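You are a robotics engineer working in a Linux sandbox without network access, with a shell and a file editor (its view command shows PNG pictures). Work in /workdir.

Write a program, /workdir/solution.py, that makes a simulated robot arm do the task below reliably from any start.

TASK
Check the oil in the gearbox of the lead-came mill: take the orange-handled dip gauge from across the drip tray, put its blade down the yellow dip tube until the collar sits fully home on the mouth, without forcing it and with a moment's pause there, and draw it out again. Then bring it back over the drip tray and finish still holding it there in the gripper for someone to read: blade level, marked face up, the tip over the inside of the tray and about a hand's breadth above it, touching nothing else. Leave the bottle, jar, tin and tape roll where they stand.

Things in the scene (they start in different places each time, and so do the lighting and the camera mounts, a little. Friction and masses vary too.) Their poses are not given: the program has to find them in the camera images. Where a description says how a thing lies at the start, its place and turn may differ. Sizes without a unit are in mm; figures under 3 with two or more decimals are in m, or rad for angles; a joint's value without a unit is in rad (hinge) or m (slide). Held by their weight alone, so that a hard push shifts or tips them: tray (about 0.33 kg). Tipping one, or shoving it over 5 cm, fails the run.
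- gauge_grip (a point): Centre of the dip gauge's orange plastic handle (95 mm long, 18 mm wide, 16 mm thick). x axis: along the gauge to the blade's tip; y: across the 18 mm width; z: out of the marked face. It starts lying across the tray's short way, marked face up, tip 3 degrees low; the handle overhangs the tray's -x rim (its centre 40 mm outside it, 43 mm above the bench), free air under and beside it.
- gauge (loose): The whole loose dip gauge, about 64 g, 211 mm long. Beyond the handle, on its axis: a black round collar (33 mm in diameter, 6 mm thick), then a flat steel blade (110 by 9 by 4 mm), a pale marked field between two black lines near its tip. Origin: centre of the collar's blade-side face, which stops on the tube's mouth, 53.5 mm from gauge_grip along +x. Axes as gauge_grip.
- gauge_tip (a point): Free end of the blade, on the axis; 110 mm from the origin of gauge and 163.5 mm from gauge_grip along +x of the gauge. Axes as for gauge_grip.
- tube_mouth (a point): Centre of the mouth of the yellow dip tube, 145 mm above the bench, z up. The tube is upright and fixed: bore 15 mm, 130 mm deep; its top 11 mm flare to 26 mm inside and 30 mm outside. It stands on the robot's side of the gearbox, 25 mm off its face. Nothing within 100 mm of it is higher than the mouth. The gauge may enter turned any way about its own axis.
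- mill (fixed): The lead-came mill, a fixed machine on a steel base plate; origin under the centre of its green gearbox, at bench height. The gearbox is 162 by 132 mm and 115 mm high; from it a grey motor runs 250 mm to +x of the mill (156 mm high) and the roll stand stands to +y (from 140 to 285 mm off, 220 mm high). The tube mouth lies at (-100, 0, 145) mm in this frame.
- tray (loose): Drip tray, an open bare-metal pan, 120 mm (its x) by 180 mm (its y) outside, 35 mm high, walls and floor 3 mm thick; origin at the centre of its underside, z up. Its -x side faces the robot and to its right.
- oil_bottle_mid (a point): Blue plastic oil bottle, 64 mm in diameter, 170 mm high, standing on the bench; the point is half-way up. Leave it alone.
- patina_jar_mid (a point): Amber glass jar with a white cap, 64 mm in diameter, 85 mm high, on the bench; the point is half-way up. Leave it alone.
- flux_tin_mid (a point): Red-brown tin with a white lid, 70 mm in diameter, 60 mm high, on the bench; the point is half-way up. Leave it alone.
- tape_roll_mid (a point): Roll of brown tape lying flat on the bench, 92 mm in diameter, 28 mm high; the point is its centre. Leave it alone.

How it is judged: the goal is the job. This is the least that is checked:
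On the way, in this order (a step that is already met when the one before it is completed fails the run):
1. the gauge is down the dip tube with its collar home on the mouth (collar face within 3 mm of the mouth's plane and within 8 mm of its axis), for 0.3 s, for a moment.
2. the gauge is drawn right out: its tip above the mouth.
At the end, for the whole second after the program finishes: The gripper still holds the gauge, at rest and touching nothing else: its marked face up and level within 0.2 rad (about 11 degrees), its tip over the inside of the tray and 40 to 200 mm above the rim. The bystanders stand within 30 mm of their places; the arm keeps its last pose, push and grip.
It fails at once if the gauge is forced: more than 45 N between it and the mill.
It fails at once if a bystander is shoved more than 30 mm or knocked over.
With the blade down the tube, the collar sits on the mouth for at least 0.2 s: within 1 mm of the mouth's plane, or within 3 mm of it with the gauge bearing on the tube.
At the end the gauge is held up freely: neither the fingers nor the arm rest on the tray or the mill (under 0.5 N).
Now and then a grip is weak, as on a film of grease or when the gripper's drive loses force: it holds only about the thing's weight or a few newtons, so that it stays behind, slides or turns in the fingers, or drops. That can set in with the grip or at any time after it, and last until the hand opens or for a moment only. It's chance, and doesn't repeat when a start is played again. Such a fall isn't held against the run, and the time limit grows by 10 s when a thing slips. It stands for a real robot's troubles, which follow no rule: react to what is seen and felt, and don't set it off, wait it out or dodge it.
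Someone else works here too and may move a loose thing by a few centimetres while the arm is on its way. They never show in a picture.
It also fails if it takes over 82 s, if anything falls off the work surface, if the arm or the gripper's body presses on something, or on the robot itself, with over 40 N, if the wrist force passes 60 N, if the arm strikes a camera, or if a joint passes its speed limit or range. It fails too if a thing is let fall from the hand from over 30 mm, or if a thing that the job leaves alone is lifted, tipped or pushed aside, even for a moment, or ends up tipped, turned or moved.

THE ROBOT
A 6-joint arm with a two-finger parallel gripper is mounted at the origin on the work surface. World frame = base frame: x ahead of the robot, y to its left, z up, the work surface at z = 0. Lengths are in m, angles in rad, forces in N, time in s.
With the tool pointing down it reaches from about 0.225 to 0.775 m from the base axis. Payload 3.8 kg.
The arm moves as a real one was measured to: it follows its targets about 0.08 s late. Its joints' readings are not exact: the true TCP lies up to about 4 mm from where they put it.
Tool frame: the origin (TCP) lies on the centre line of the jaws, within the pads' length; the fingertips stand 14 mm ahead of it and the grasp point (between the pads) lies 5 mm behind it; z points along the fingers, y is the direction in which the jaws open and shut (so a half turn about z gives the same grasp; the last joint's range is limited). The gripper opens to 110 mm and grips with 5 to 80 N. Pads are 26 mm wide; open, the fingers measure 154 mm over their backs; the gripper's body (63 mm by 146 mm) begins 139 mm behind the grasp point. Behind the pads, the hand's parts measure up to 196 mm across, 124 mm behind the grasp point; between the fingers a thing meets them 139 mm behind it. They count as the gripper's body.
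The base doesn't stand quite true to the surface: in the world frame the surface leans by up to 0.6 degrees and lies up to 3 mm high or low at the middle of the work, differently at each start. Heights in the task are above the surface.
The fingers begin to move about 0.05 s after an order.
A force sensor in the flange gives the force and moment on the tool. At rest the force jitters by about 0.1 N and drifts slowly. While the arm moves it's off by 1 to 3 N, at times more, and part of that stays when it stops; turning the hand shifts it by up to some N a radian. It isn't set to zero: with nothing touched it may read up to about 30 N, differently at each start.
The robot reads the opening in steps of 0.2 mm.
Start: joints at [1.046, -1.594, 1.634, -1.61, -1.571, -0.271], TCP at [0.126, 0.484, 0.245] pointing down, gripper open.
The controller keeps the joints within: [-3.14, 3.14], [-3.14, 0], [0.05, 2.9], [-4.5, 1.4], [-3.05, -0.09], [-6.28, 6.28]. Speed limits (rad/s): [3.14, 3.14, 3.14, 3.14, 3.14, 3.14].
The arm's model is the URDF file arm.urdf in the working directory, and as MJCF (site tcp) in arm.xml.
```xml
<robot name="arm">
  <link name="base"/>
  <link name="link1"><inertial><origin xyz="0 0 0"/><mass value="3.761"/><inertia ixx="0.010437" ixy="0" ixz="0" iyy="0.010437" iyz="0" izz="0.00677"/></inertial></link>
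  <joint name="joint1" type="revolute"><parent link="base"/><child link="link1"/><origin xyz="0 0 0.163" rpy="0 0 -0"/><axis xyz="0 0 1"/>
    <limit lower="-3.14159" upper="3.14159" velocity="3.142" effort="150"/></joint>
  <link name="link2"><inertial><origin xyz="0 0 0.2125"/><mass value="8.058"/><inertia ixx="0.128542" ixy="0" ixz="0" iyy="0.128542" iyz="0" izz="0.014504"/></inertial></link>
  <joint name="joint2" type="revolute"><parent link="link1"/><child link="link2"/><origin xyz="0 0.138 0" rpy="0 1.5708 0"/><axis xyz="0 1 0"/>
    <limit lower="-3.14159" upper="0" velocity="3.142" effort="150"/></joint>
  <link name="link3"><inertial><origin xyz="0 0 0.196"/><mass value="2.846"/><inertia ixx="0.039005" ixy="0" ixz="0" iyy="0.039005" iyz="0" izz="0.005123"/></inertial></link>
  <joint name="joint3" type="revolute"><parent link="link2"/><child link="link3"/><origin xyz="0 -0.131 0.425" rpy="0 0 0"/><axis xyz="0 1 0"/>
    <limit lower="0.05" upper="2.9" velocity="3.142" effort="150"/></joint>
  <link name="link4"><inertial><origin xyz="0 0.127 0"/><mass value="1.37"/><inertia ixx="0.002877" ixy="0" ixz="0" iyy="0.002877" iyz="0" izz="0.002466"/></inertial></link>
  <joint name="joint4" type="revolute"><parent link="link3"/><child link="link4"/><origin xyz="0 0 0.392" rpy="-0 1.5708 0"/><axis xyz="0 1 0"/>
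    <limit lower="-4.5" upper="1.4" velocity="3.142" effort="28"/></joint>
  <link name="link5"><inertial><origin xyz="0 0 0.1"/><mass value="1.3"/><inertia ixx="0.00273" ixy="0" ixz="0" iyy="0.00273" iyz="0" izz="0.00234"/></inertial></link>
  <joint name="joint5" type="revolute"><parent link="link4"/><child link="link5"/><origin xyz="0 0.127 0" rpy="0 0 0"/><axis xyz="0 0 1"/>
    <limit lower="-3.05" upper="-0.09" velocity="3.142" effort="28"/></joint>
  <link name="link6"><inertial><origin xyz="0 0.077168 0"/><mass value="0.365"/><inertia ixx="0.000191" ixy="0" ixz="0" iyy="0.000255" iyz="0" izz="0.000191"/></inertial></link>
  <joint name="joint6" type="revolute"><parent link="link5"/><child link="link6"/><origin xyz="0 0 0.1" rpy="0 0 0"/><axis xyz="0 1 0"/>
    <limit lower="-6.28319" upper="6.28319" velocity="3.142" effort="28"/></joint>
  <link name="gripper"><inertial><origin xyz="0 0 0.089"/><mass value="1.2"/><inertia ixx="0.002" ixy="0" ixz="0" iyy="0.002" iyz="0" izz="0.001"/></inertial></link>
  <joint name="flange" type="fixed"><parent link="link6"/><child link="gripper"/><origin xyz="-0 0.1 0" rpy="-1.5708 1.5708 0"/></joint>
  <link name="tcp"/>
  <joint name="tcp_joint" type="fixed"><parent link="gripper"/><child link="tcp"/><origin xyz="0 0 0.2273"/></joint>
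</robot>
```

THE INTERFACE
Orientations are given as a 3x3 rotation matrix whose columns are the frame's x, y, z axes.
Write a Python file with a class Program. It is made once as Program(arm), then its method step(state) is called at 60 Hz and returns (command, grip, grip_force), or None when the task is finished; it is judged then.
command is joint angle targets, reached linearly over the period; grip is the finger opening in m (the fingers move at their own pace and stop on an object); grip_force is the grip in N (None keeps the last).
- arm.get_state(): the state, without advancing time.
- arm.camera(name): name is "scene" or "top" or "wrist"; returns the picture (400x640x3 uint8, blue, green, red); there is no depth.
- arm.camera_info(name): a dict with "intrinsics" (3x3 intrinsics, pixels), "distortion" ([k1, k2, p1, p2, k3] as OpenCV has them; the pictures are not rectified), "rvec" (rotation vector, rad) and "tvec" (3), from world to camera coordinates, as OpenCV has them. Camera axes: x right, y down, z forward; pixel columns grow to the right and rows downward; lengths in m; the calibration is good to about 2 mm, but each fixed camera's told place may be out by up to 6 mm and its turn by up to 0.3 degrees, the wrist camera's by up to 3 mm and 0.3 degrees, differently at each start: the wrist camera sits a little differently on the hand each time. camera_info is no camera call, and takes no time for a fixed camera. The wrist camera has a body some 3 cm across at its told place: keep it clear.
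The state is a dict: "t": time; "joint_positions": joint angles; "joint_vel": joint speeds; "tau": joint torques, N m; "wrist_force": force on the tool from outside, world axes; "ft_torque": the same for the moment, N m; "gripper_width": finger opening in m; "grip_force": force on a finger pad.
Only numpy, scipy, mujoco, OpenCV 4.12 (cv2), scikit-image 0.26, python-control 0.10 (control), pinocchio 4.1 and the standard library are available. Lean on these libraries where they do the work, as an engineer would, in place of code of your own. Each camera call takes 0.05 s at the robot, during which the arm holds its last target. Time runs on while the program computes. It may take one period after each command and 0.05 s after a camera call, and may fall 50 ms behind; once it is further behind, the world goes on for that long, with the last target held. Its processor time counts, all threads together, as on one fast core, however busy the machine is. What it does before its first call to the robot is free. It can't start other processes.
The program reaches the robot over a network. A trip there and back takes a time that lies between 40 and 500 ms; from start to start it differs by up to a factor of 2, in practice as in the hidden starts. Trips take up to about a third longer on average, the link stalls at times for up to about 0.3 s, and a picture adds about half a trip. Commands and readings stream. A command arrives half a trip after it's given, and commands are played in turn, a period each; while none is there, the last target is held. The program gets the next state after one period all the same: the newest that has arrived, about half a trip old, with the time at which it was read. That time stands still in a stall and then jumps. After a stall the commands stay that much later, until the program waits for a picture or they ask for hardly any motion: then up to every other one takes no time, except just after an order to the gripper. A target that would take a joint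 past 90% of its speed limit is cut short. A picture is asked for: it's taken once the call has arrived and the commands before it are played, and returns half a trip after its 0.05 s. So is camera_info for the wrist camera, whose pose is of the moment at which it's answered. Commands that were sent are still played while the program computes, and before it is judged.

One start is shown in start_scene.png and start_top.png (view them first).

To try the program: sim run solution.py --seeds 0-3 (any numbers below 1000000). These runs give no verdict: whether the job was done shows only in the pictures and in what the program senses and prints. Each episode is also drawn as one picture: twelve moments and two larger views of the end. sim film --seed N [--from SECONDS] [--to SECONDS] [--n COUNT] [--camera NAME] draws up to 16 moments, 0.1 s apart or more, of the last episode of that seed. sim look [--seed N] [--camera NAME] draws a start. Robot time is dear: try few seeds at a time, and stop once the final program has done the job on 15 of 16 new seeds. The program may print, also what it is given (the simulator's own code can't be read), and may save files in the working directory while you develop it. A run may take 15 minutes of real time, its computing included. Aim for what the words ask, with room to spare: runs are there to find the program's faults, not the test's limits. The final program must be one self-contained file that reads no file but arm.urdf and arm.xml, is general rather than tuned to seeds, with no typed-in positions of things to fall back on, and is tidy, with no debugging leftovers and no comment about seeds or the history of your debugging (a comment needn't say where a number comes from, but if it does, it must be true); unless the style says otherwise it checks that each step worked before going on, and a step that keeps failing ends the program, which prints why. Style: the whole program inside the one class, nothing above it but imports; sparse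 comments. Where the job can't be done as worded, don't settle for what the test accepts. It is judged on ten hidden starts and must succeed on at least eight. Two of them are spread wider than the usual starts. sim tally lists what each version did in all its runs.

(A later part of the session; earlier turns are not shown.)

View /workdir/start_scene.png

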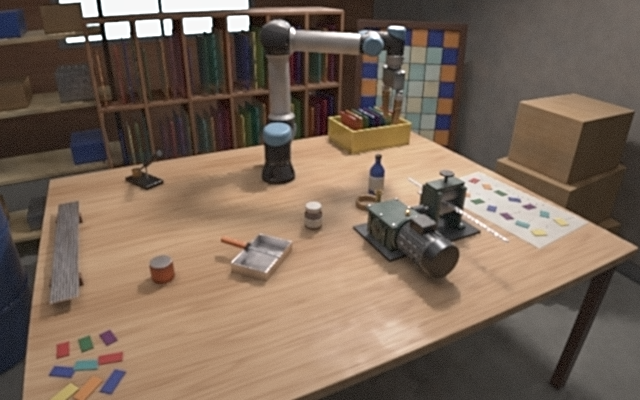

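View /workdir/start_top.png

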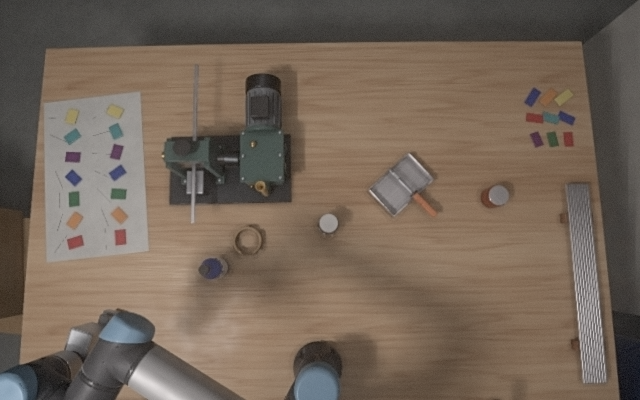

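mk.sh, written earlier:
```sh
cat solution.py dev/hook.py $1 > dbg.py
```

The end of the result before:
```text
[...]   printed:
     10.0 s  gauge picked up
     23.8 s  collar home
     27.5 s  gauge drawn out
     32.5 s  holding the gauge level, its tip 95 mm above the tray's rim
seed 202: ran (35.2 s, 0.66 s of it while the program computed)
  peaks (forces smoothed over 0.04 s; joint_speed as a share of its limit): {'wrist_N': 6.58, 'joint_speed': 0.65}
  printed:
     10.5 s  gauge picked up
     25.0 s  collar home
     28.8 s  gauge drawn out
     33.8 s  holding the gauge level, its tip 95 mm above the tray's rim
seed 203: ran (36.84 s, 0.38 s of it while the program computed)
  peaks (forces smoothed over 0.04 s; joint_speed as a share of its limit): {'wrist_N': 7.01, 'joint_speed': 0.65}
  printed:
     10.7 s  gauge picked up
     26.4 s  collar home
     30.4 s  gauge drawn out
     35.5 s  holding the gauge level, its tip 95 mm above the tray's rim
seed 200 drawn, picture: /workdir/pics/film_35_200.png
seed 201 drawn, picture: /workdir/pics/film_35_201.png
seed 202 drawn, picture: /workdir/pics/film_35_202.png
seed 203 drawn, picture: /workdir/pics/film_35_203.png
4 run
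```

```bash
cd /workdir; sim run solution.py --seeds 204-209
```

View /workdir/pics/film_35_203.png

```text
seed 204: ran (38.57 s, 0.92 s of it while the program computed)
  peaks (forces smoothed over 0.04 s; joint_speed as a share of its limit): {'wrist_N': 6.18, 'joint_speed': 0.65}
  printed:
     10.0 s  gauge picked up
     25.4 s  collar home
     25.4 s  taking a fresh grip while the gauge stands in the tube
     32.2 s  gauge drawn out
     37.2 s  holding the gauge level, its tip 95 mm above the tray's rim
seed 205: ran (35.58 s, 0.42 s of it while the program computed)
  peaks (forces smoothed over 0.04 s; joint_speed as a share of its limit): {'wrist_N': 9.17, 'joint_speed': 0.65}
  printed:
     10.3 s  gauge picked up
     25.2 s  collar home
     29.1 s  gauge drawn out
     34.2 s  holding the gauge level, its tip 95 mm above the tray's rim
seed 206: ran (33.19 s, 0.4 s of it while the program computed)
  peaks (forces smoothed over 0.04 s; joint_speed as a share of its limit): {'wrist_N': 6.44, 'joint_speed': 0.65}
  printed:
      9.9 s  gauge picked up
     23.2 s  collar home
     27.0 s  gauge drawn out
     31.8 s  holding the gauge level, its tip 95 mm above the tray's rim
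seed 207: ran (36.63 s, 0.71 s of it while the program computed)
  peaks (forces smoothed over 0.04 s; joint_speed as a share of its limit): {'wrist_N': 7.05, 'joint_speed': 0.65}
  printed:
      9.7 s  gauge picked up
     23.2 s  collar home
     23.2 s  taking a fresh grip while the gauge stands in the tube
     30.7 s  gauge drawn out
     35.3 s  holding the gauge level, its tip 95 mm above the tray's rim
seed 208: ran (36.07 s, 0.55 s of it while the program computed)
  peaks (forces smoothed over 0.04 s; joint_speed as a share of its limit): {'wrist_N': 6.77, 'joint_speed': 0.65}
  printed:
     10.7 s  gauge picked up
     25.5 s  collar home
     29.8 s  gauge drawn out
     34.7 s  holding the gauge level, its tip 95 mm above the tray's rim
seed 209: ran (32.28 s, 0.26 s of it while the program computed)
  peaks (forces smoothed over 0.04 s; joint_speed as a share of its limit): {'wrist_N': 6.4, 'joint_speed': 0.65}
  printed:
      9.5 s  gauge picked up
     22.3 s  collar home
     26.1 s  gauge drawn out
     30.9 s  holding the gauge level, its tip 95 mm above the tray's rim
seed 204 drawn, picture: /workdir/pics/film_41_204.png
seed 205 drawn, picture: /workdir/pics/film_41_205.png
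seed 206 drawn, picture: /workdir/pics/film_41_206.png
seed 207 drawn, picture: /workdir/pics/film_41_207.png
seed 208 drawn, picture: /workdir/pics/film_41_208.png
seed 209 drawn, picture: /workdir/pics/film_41_209.png
6 run
```

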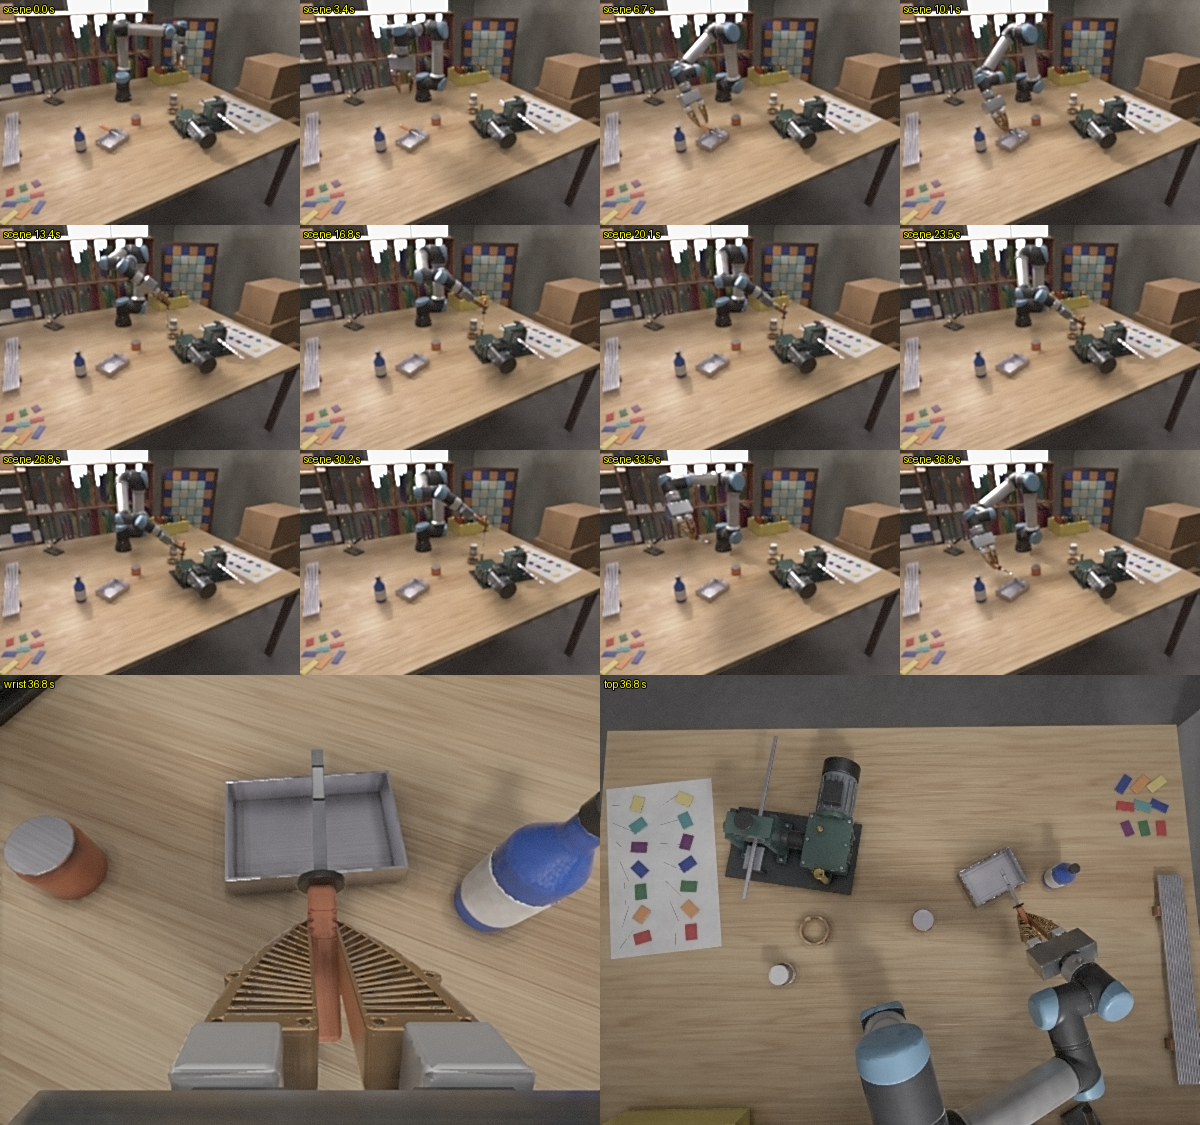

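```bash
cd /workdir; sim run solution.py --seeds 210-215 | grep -v drawn,; sim tally solution.py | tail -3; python -c "
import cv2,glob,numpy as np
o=[]
for s in range(200,216):
    m=cv2.imread(glob.glob(f'pics/film_*_{s}.png')[-1]); t=np.hstack([m[700:1050,160:480],m[760:1110,850:1170]]); t=cv2.resize(t,None,fx=.75,fy=.75,interpolation=cv2.INTER_AREA); cv2.putText(t,str(s),(5,20),0,.7,(0,255,255),2); o.append(t)
cv2.imwrite('m.png',np.vstack([np.hstack(o[i:i+4]) for i in range(0,16,4)]))"
```

View /workdir/m.png

```text
seed 210: ran (33.18 s, 0.4 s of it while the program computed)
  peaks (forces smoothed over 0.04 s; joint_speed as a share of its limit): {'wrist_N': 5.68, 'joint_speed': 0.65}
  printed:
      9.6 s  gauge picked up
     23.1 s  collar home
     26.8 s  gauge drawn out
     31.8 s  holding the gauge level, its tip 95 mm above the tray's rim
seed 211: ran (35.04 s, 0.46 s of it while the program computed)
  peaks (forces smoothed over 0.04 s; joint_speed as a share of its limit): {'wrist_N': 11.73, 'joint_speed': 0.65}
  printed:
     10.8 s  gauge picked up
     24.9 s  collar home
     28.7 s  gauge drawn out
     33.7 s  holding the gauge level, its tip 95 mm above the tray's rim
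seed 212: ran (35.07 s, 0.67 s of it while the program computed)
  peaks (forces smoothed over 0.04 s; joint_speed as a share of its limit): {'wrist_N': 6.3, 'joint_speed': 0.65}
  printed:
     10.6 s  gauge picked up
     24.9 s  collar home
     28.7 s  gauge drawn out
     33.7 s  holding the gauge level, its tip 95 mm above the tray's rim
seed 213: ran (36.38 s, 0.53 s of it while the program computed)
  peaks (forces smoothed over 0.04 s; joint_speed as a share of its limit): {'wrist_N': 6.26, 'joint_speed': 0.65}
  printed:
     10.4 s  gauge picked up
     25.9 s  collar home
     29.9 s  gauge drawn out
     35.0 s  holding the gauge level, its tip 95 mm above the tray's rim
seed 214: ran (40.07 s, 0.57 s of it while the program computed)
  peaks (forces smoothed over 0.04 s; joint_speed as a share of its limit): {'wrist_N': 7.2, 'joint_speed': 0.65}
  printed:
     10.8 s  pick_up: the gauge did not come up with the hand
     16.2 s  gauge picked up
     29.7 s  collar home
     33.5 s  gauge drawn out
     38.7 s  holding the gauge level, its tip 95 mm above the tray's rim
seed 215: ran (61.23 s, 2.5 s of it while the program computed)
  peaks (forces smoothed over 0.04 s; joint_speed as a share of its limit): {'wrist_N': 8.87, 'joint_speed': 0.65}
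  printed:
     22.9 s  pick_up: the gauge did not come up with the hand
     28.6 s  gauge picked up
     43.1 s  collar home
     43.1 s  taking a fresh grip while the gauge stands in the tube
     48.6 s  take_from_tube: the grip has gone weak
     54.8 s  gauge drawn out
     59.9 s  holding the gauge level, its tip 95 mm above the tray's rim
6 run
version 20, dbg.py: 1 runs, on seeds 51; peak wrist force 8 N, highest fall 0 mm, largest shift of a thing to be left alone 0 mm
version 21, dbg.py: 2 runs, on seeds 51,66; peak wrist force 12 N, highest fall 0 mm, largest shift of a thing to be left alone 0 mm
version 22, solution.py as it stands: 16 runs, on seeds 200-215; peak wrist force 12 N, highest fall 0 mm, largest shift of a thing to be left alone 0 mm
```

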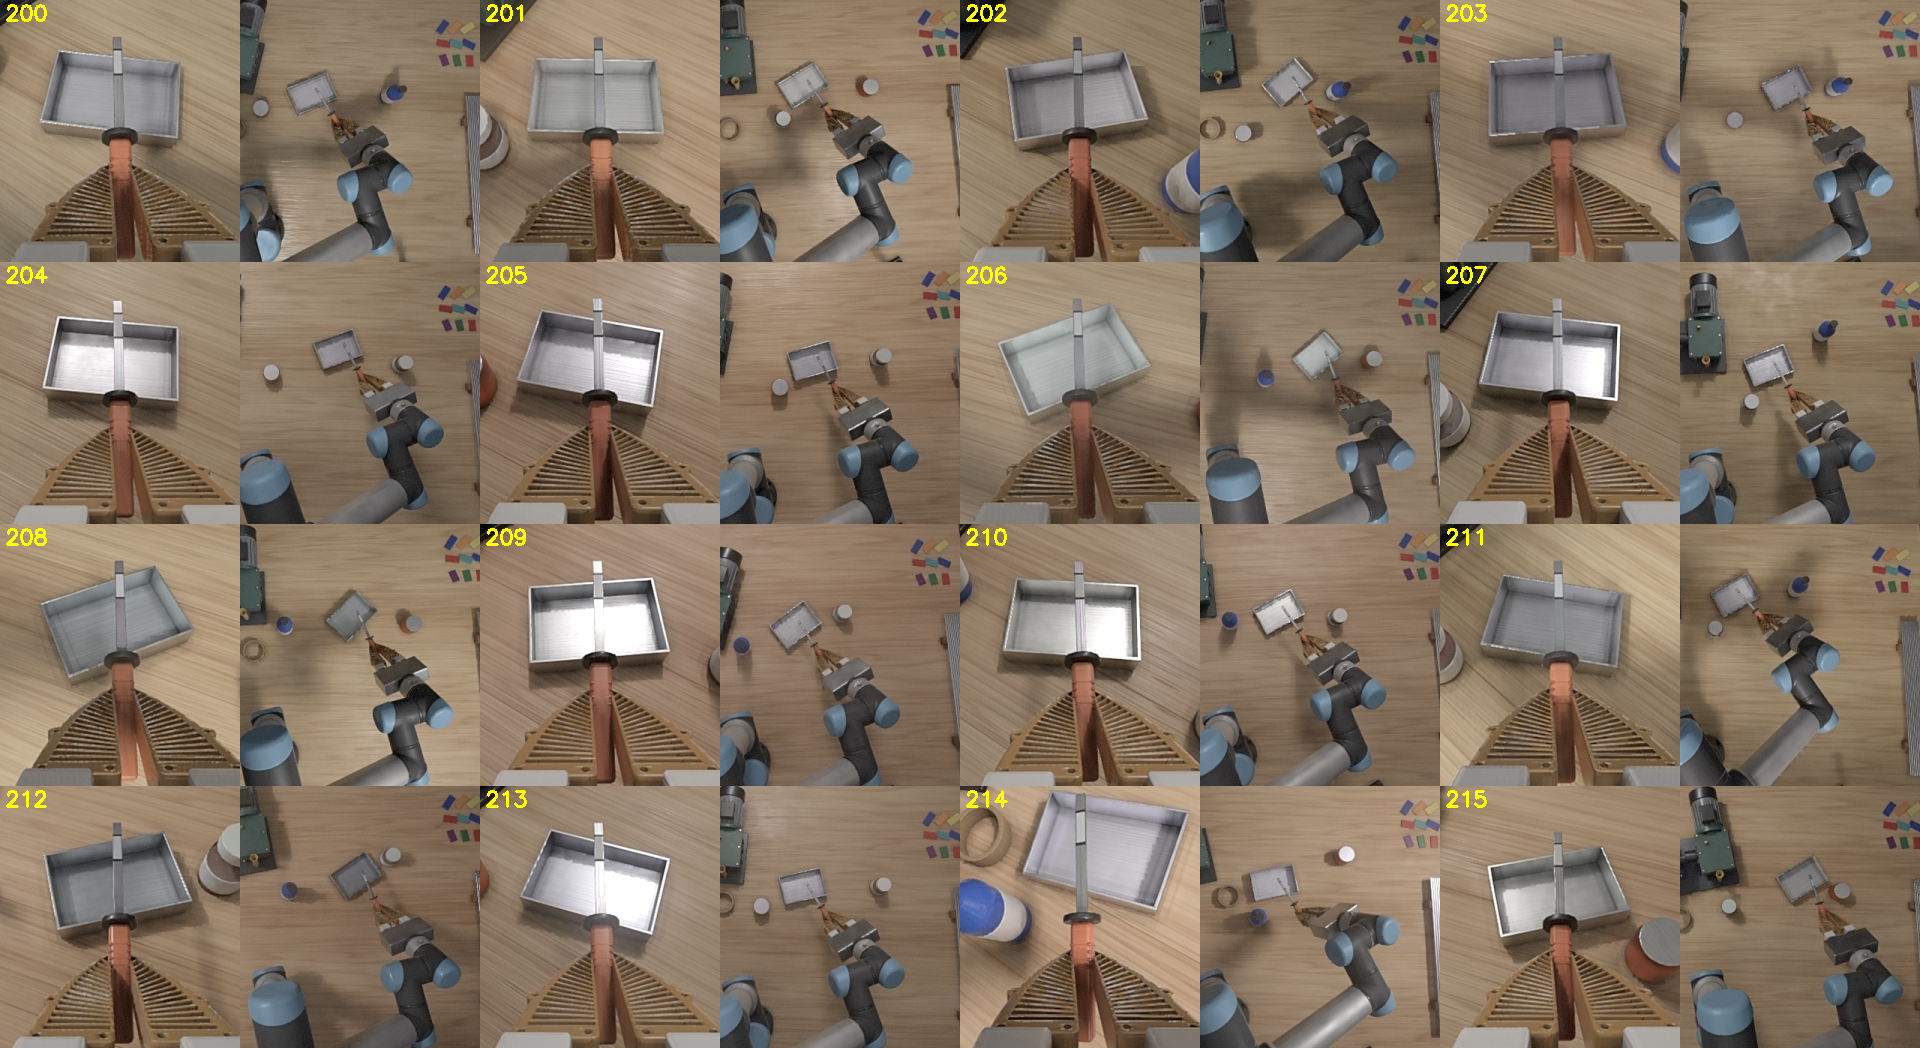

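```bash
cd /workdir; cp pics/film_*_214.png m2.png; sim film --seed 215 --from 3 --to 24 --n 16 --camera wrist; sim film --seed 214 --from 8 --to 39.5 --n 16 --camera wrist
```

View /workdir/m2.png

```text
picture: /workdir/pics/part_0_215.png
picture: /workdir/pics/part_1_214.png
```

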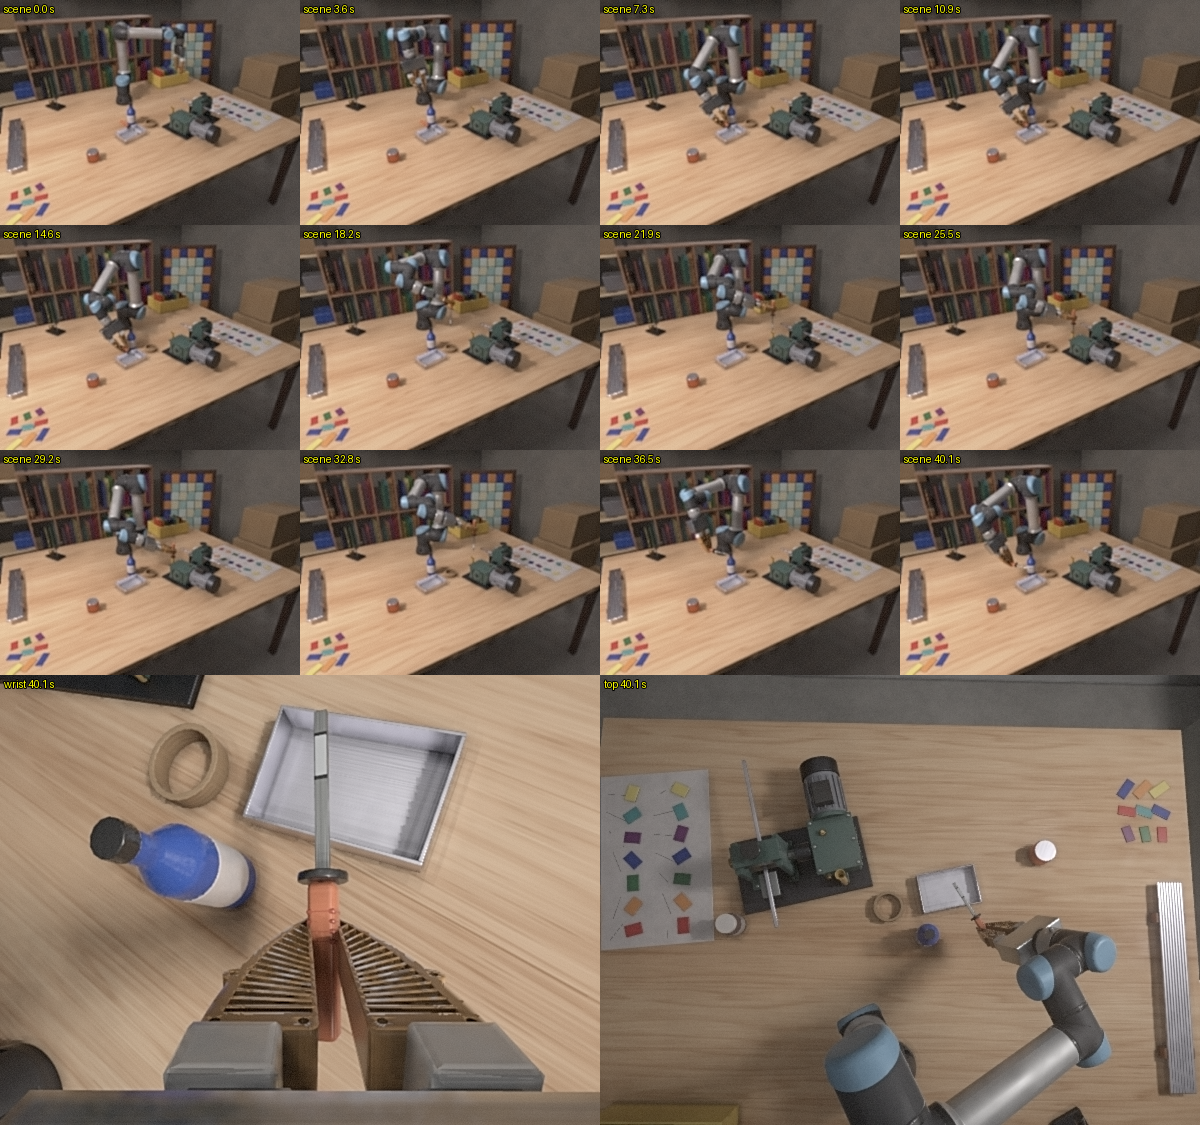

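View /workdir/pics/part_0_215.png

View /workdir/pics/part_1_214.png

```bash
cd /workdir; sh mk.sh; sim run dbg.py --seeds 214-215 | grep -v 'feel False'
```

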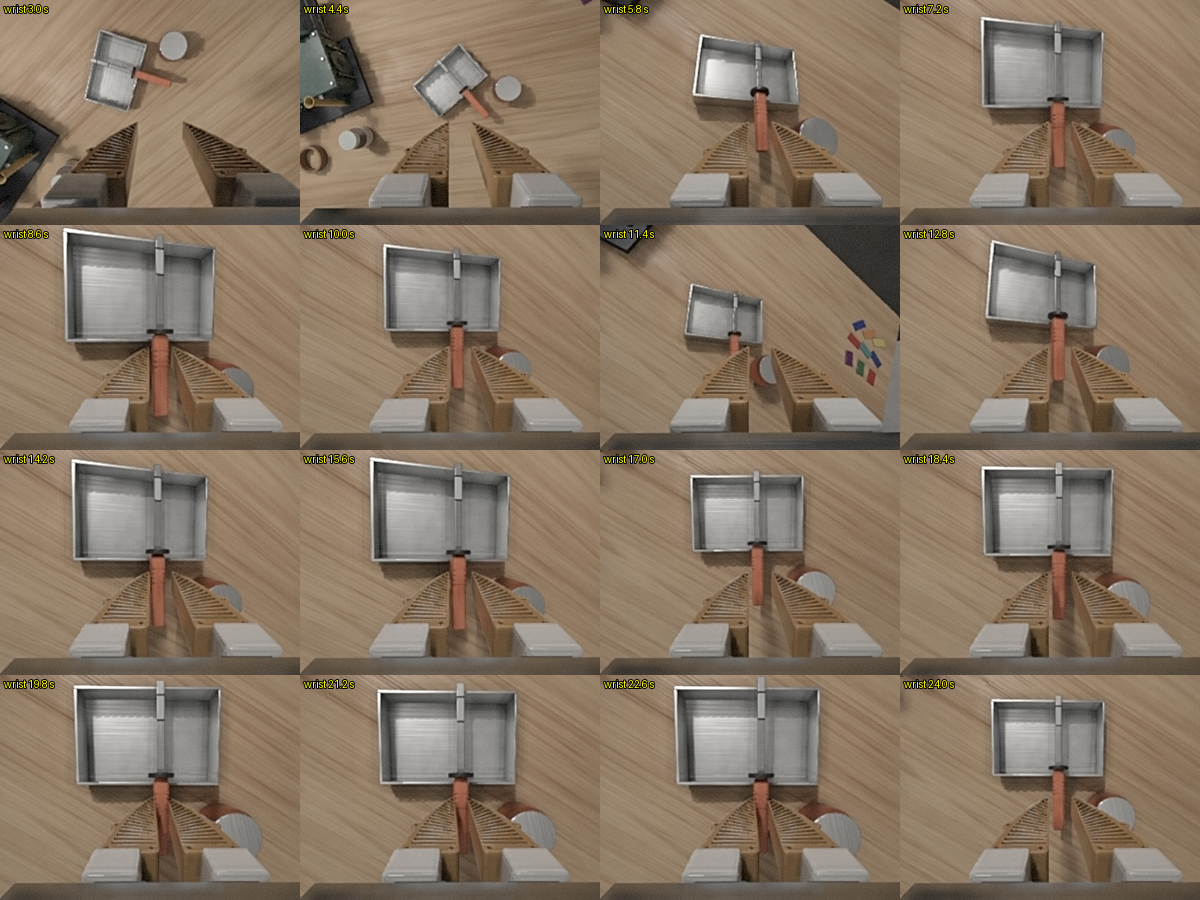

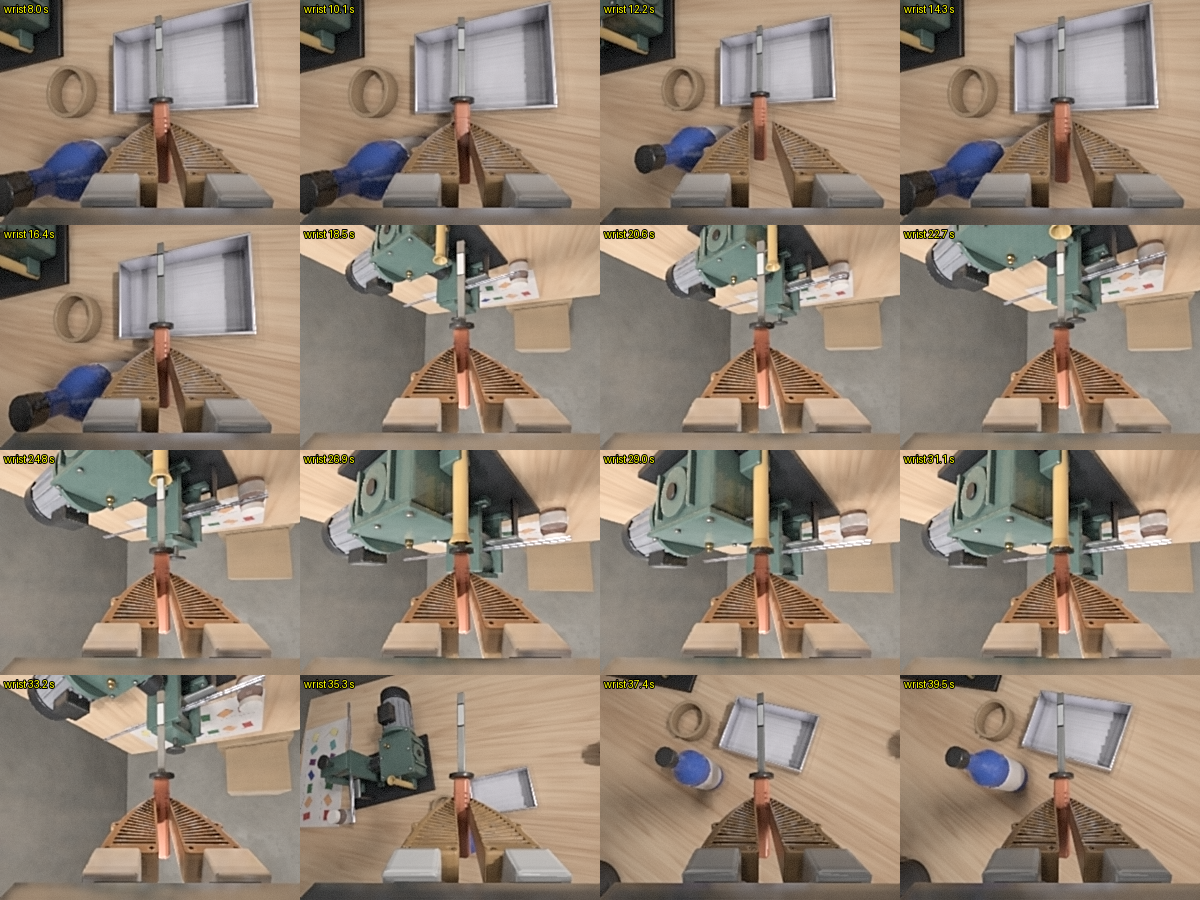

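```text
seed 214: ran (42.63 s, 1.43 s of it while the program computed)
  peaks (forces smoothed over 0.04 s; joint_speed as a share of its limit): {'wrist_N': 7.6, 'joint_speed': 0.65}
  printed:
    tag 18131
      2.9 s     gauge #1 [ 429.3  -174.33   33.14] pitch -0.5 [0.81 0.87 0.34 1.   1.81]
       near [(array([-26.4 ,  73.54]), np.float64(0.085)), (array([-25.54,  75.43]), np.float64(0.17))] 0.03 [-15, -15, -16, -14]
      5.0 s     gauge #2 [ 432.06 -171.77   40.35] pitch -2.3 [0.71 0.85 0.65 0.98 1.99]
       near [(array([-29.79,  71.55]), np.float64(0.085)), (array([-28.93,  73.44]), np.float64(0.17))] 0.03 [-18, -18, -18, -18]
      7.8 s     gauge #3 [ 431.94 -172.02   41.23] pitch -2.5 [0.61 0.79 0.56 0.97 1.73]
      8.6 s     hold #4 moved 3.4 lean 69.1 roll -0.0 gp [-48.11   2.81  -4.97] [0.59 0.83 0.43 0.98 1.63] F 2.9 w 17.8
      9.4 s     hold #5 moved 10.6 lean 68.7 roll -0.0 gp [-48.96  -0.03   4.3 ] [0.84 0.85 0.44 0.99 1.92] F 20.0 w 15.9
     10.0 s     feel True left [-0.    0.    7.02] maxF [0.8  0.53 4.87]
     10.4 s  pick_up: the gauge did not come up with the hand
       near [(array([-29.61,  71.78]), np.float64(0.085)), (array([-28.75,  73.67]), np.float64(0.17))] 0.03 [-18, -17, -18, -18]
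     11.4 s     gauge #6 [ 432.75 -168.24   41.31] pitch -2.3 [0.71 0.87 0.51 0.99 1.87]
       near [(array([-31.25,  68.22]), np.float64(0.085)), (array([-30.39,  70.1 ]), np.float64(0.17))] 0.03 [-21, -21, -20, -21]
     14.2 s     gauge #7 [ 432.42 -168.44   41.87] pitch -2.2 [0.8  0.67 0.35 0.89 1.51]
     15.1 s     hold #8 moved 1.3 lean 77.9 roll -0.0 gp [-47.56  -0.19  -1.31] [0.49 0.7  0.46 0.81 1.26] F 20.0 w 16.8
     15.9 s     hold #9 moved 3.5 lean 76.7 roll 0.0 gp [-47.56   0.35  -1.12] [0.57 0.63 0.4  0.77 1.17] F 20.0 w 16.8
     15.9 s  gauge picked up
     18.6 s     hold #10 moved 4.0 lean 77.7 roll 0.0 gp [-47.6    0.35  -2.38] [0.72 0.61 0.59 0.8  1.51] F 20.0 w 16.8
     19.9 s     hold #11 moved 0.3 lean 77.8 roll 0.0 gp [-47.6   0.4  -2.4] [0.73 0.65 0.58 0.8  1.56] F 20.0 w 16.8
     19.9 s     mouth [545.57 152.18 144.03] from [541.27 146.87 145.  ] 0.89
     21.3 s     hold #12 moved 0.6 lean 77.6 roll 0.0 gp [-47.68   0.38  -2.49] [0.74 0.61 0.56 0.82 1.53] F 20.0 w 16.8
     27.7 s     feel True left [-0.    0.    7.12] maxF [0.95 0.76 5.19]
     28.9 s     hold #13 moved 0.2 lean 77.6 roll 0.0 gp [-47.5    0.28  -2.58] [0.67 0.62 0.   0.   0.7 ] F 20.0 w 16.8
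     28.9 s  collar home
     28.9 s  taking a fresh grip while the gauge stands in the tube
     33.5 s     hold #15 moved 0.5 lean 54.3 roll 0.0 gp [-48.19   0.27  -0.95] [0.77 0.74 0.   0.   0.91] F 20.0 w 17.1
     36.2 s     hold #16 moved 0.9 lean 54.9 roll -14.1 gp [-48.28  -0.14   0.7 ] [0.87 0.73 0.8  0.98 2.18] F 20.0 w 17.1
     36.2 s  gauge drawn out
     40.1 s     hold #17 moved 3.2 lean 54.1 roll -16.1 gp [-48.71  -0.28   1.83] [0.75 0.92 0.87 0.95 2.3 ] F 20.0 w 17.1
     41.2 s     hold #18 moved 0.1 lean 54.1 roll -15.5 gp [-48.74  -0.32   1.83] [0.84 0.89 0.81 0.95 2.29] F 20.0 w 17.1
     41.2 s  holding the gauge level, its tip 95 mm above the tray's rim
seed 215: ran (43.28 s, 0.83 s of it while the program computed)
  peaks (forces smoothed over 0.04 s; joint_speed as a share of its limit): {'wrist_N': 6.86, 'joint_speed': 0.65}
  printed:
    tag 3927
      3.3 s     gauge #1 [ 479.42 -416.7    31.08] pitch -0.6 [0.78 0.83 0.46 0.96 1.82]
       near [(array([-24.88, -86.05]), np.float64(0.085))] 0.03 [3, 1, 3, 3]
      6.0 s     gauge #2 [ 489.72 -416.58   33.62] pitch -1.8 [0.75 0.75 0.58 0.97 1.85]
       near [(array([-34.35, -80.52]), np.float64(0.085))] 0.03 [-2, -2, -1, 2]
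      9.0 s     gauge #3 [ 482.68 -418.24   42.87] pitch -2.9 [0.77 0.71 0.25 0.84 1.37]
       near [(array([-26.93, -83.  ]), np.float64(0.085))] 0.03 [1, 2, 5, 7]
     10.7 s     gauge #4 [ 485.09 -417.66   37.81] pitch -2.1 [0.75 0.85 0.46 0.99 1.85]
       near [(array([-29.56, -82.15]), np.float64(0.085))] 0.03 [-1, -1, 1, 4]
     13.4 s     gauge #5 [ 483.45 -418.04   42.12] pitch -2.8 [0.76 0.86 0.42 0.97 1.81]
     14.3 s     hold #6 moved 1.7 lean 69.4 roll 7.1 gp [-46.32   1.62  -4.2 ] [0.71 0.85 0.51 0.93 1.8 ] F 20.0 w 17.1
     15.1 s     hold #7 moved 0.5 lean 69.2 roll -2.6 gp [-46.34   0.68  -3.96] [0.74 0.85 0.59 0.88 1.85] F 20.0 w 17.1
     15.1 s  gauge picked up
     18.5 s     hold #8 moved 2.4 lean 68.6 roll 7.9 gp [-45.41  -1.31  -7.85] [0.79 0.83 0.86 0.93 2.2 ] F 20.0 w 17.1
     19.4 s     hold #9 moved 0.1 lean 68.6 roll 7.8 gp [-45.41  -1.3   -7.89] [0.8  0.81 0.87 0.92 2.21] F 20.0 w 17.1
     20.4 s     hold #10 moved 0.0 lean 68.6 roll 4.1 gp [-45.43  -0.79  -7.95] [0.77 0.86 0.82 0.91 2.16] F 20.0 w 17.1
     20.4 s     mouth [552.9   -7.68 140.98] from [545.34 -11.8  145.  ] 0.95
     22.0 s     hold #11 moved 0.4 lean 68.5 roll 4.8 gp [-45.44  -0.88  -7.88] [0.79 0.88 0.77 0.92 2.16] F 20.0 w 17.1
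     29.0 s     feel True left [-0.    0.    7.36] maxF [0.65 0.38 4.89]
     30.2 s     hold #12 moved 1.0 lean 68.5 roll 4.8 gp [-45.79  -1.07  -8.85] [0.75 0.65 0.   0.   0.81] F 20.0 w 17.1
     30.2 s  collar home
     30.2 s  taking a fresh grip while the gauge stands in the tube
     34.1 s     hold #14 moved 0.5 lean 54.5 roll -0.0 gp [-48.25  -0.62  -0.44] [0.83 0.68 0.   0.   0.9 ] F 20.0 w 16.6
     36.9 s     hold #15 moved 1.7 lean 55.3 roll -0.1 gp [-48.23   0.34   2.73] [0.88 0.81 0.89 0.95 2.33] F 20.0 w 16.6
     36.9 s  gauge drawn out
     40.8 s     hold #16 moved 1.7 lean 55.5 roll -0.0 gp [-49.08   0.45   4.7 ] [0.91 0.9  0.74 0.99 2.34] F 20.0 w 16.6
     41.9 s     hold #17 moved 0.1 lean 55.4 roll 0.0 gp [-49.09   0.45   4.61] [0.9  0.81 0.67 0.99 2.17] F 20.0 w 16.6
     41.9 s  holding the gauge level, its tip 95 mm above the tray's rim
seed 214 drawn, picture: /workdir/pics/film_49_214.png
seed 215 drawn, picture: /workdir/pics/film_49_215.png
2 run
```

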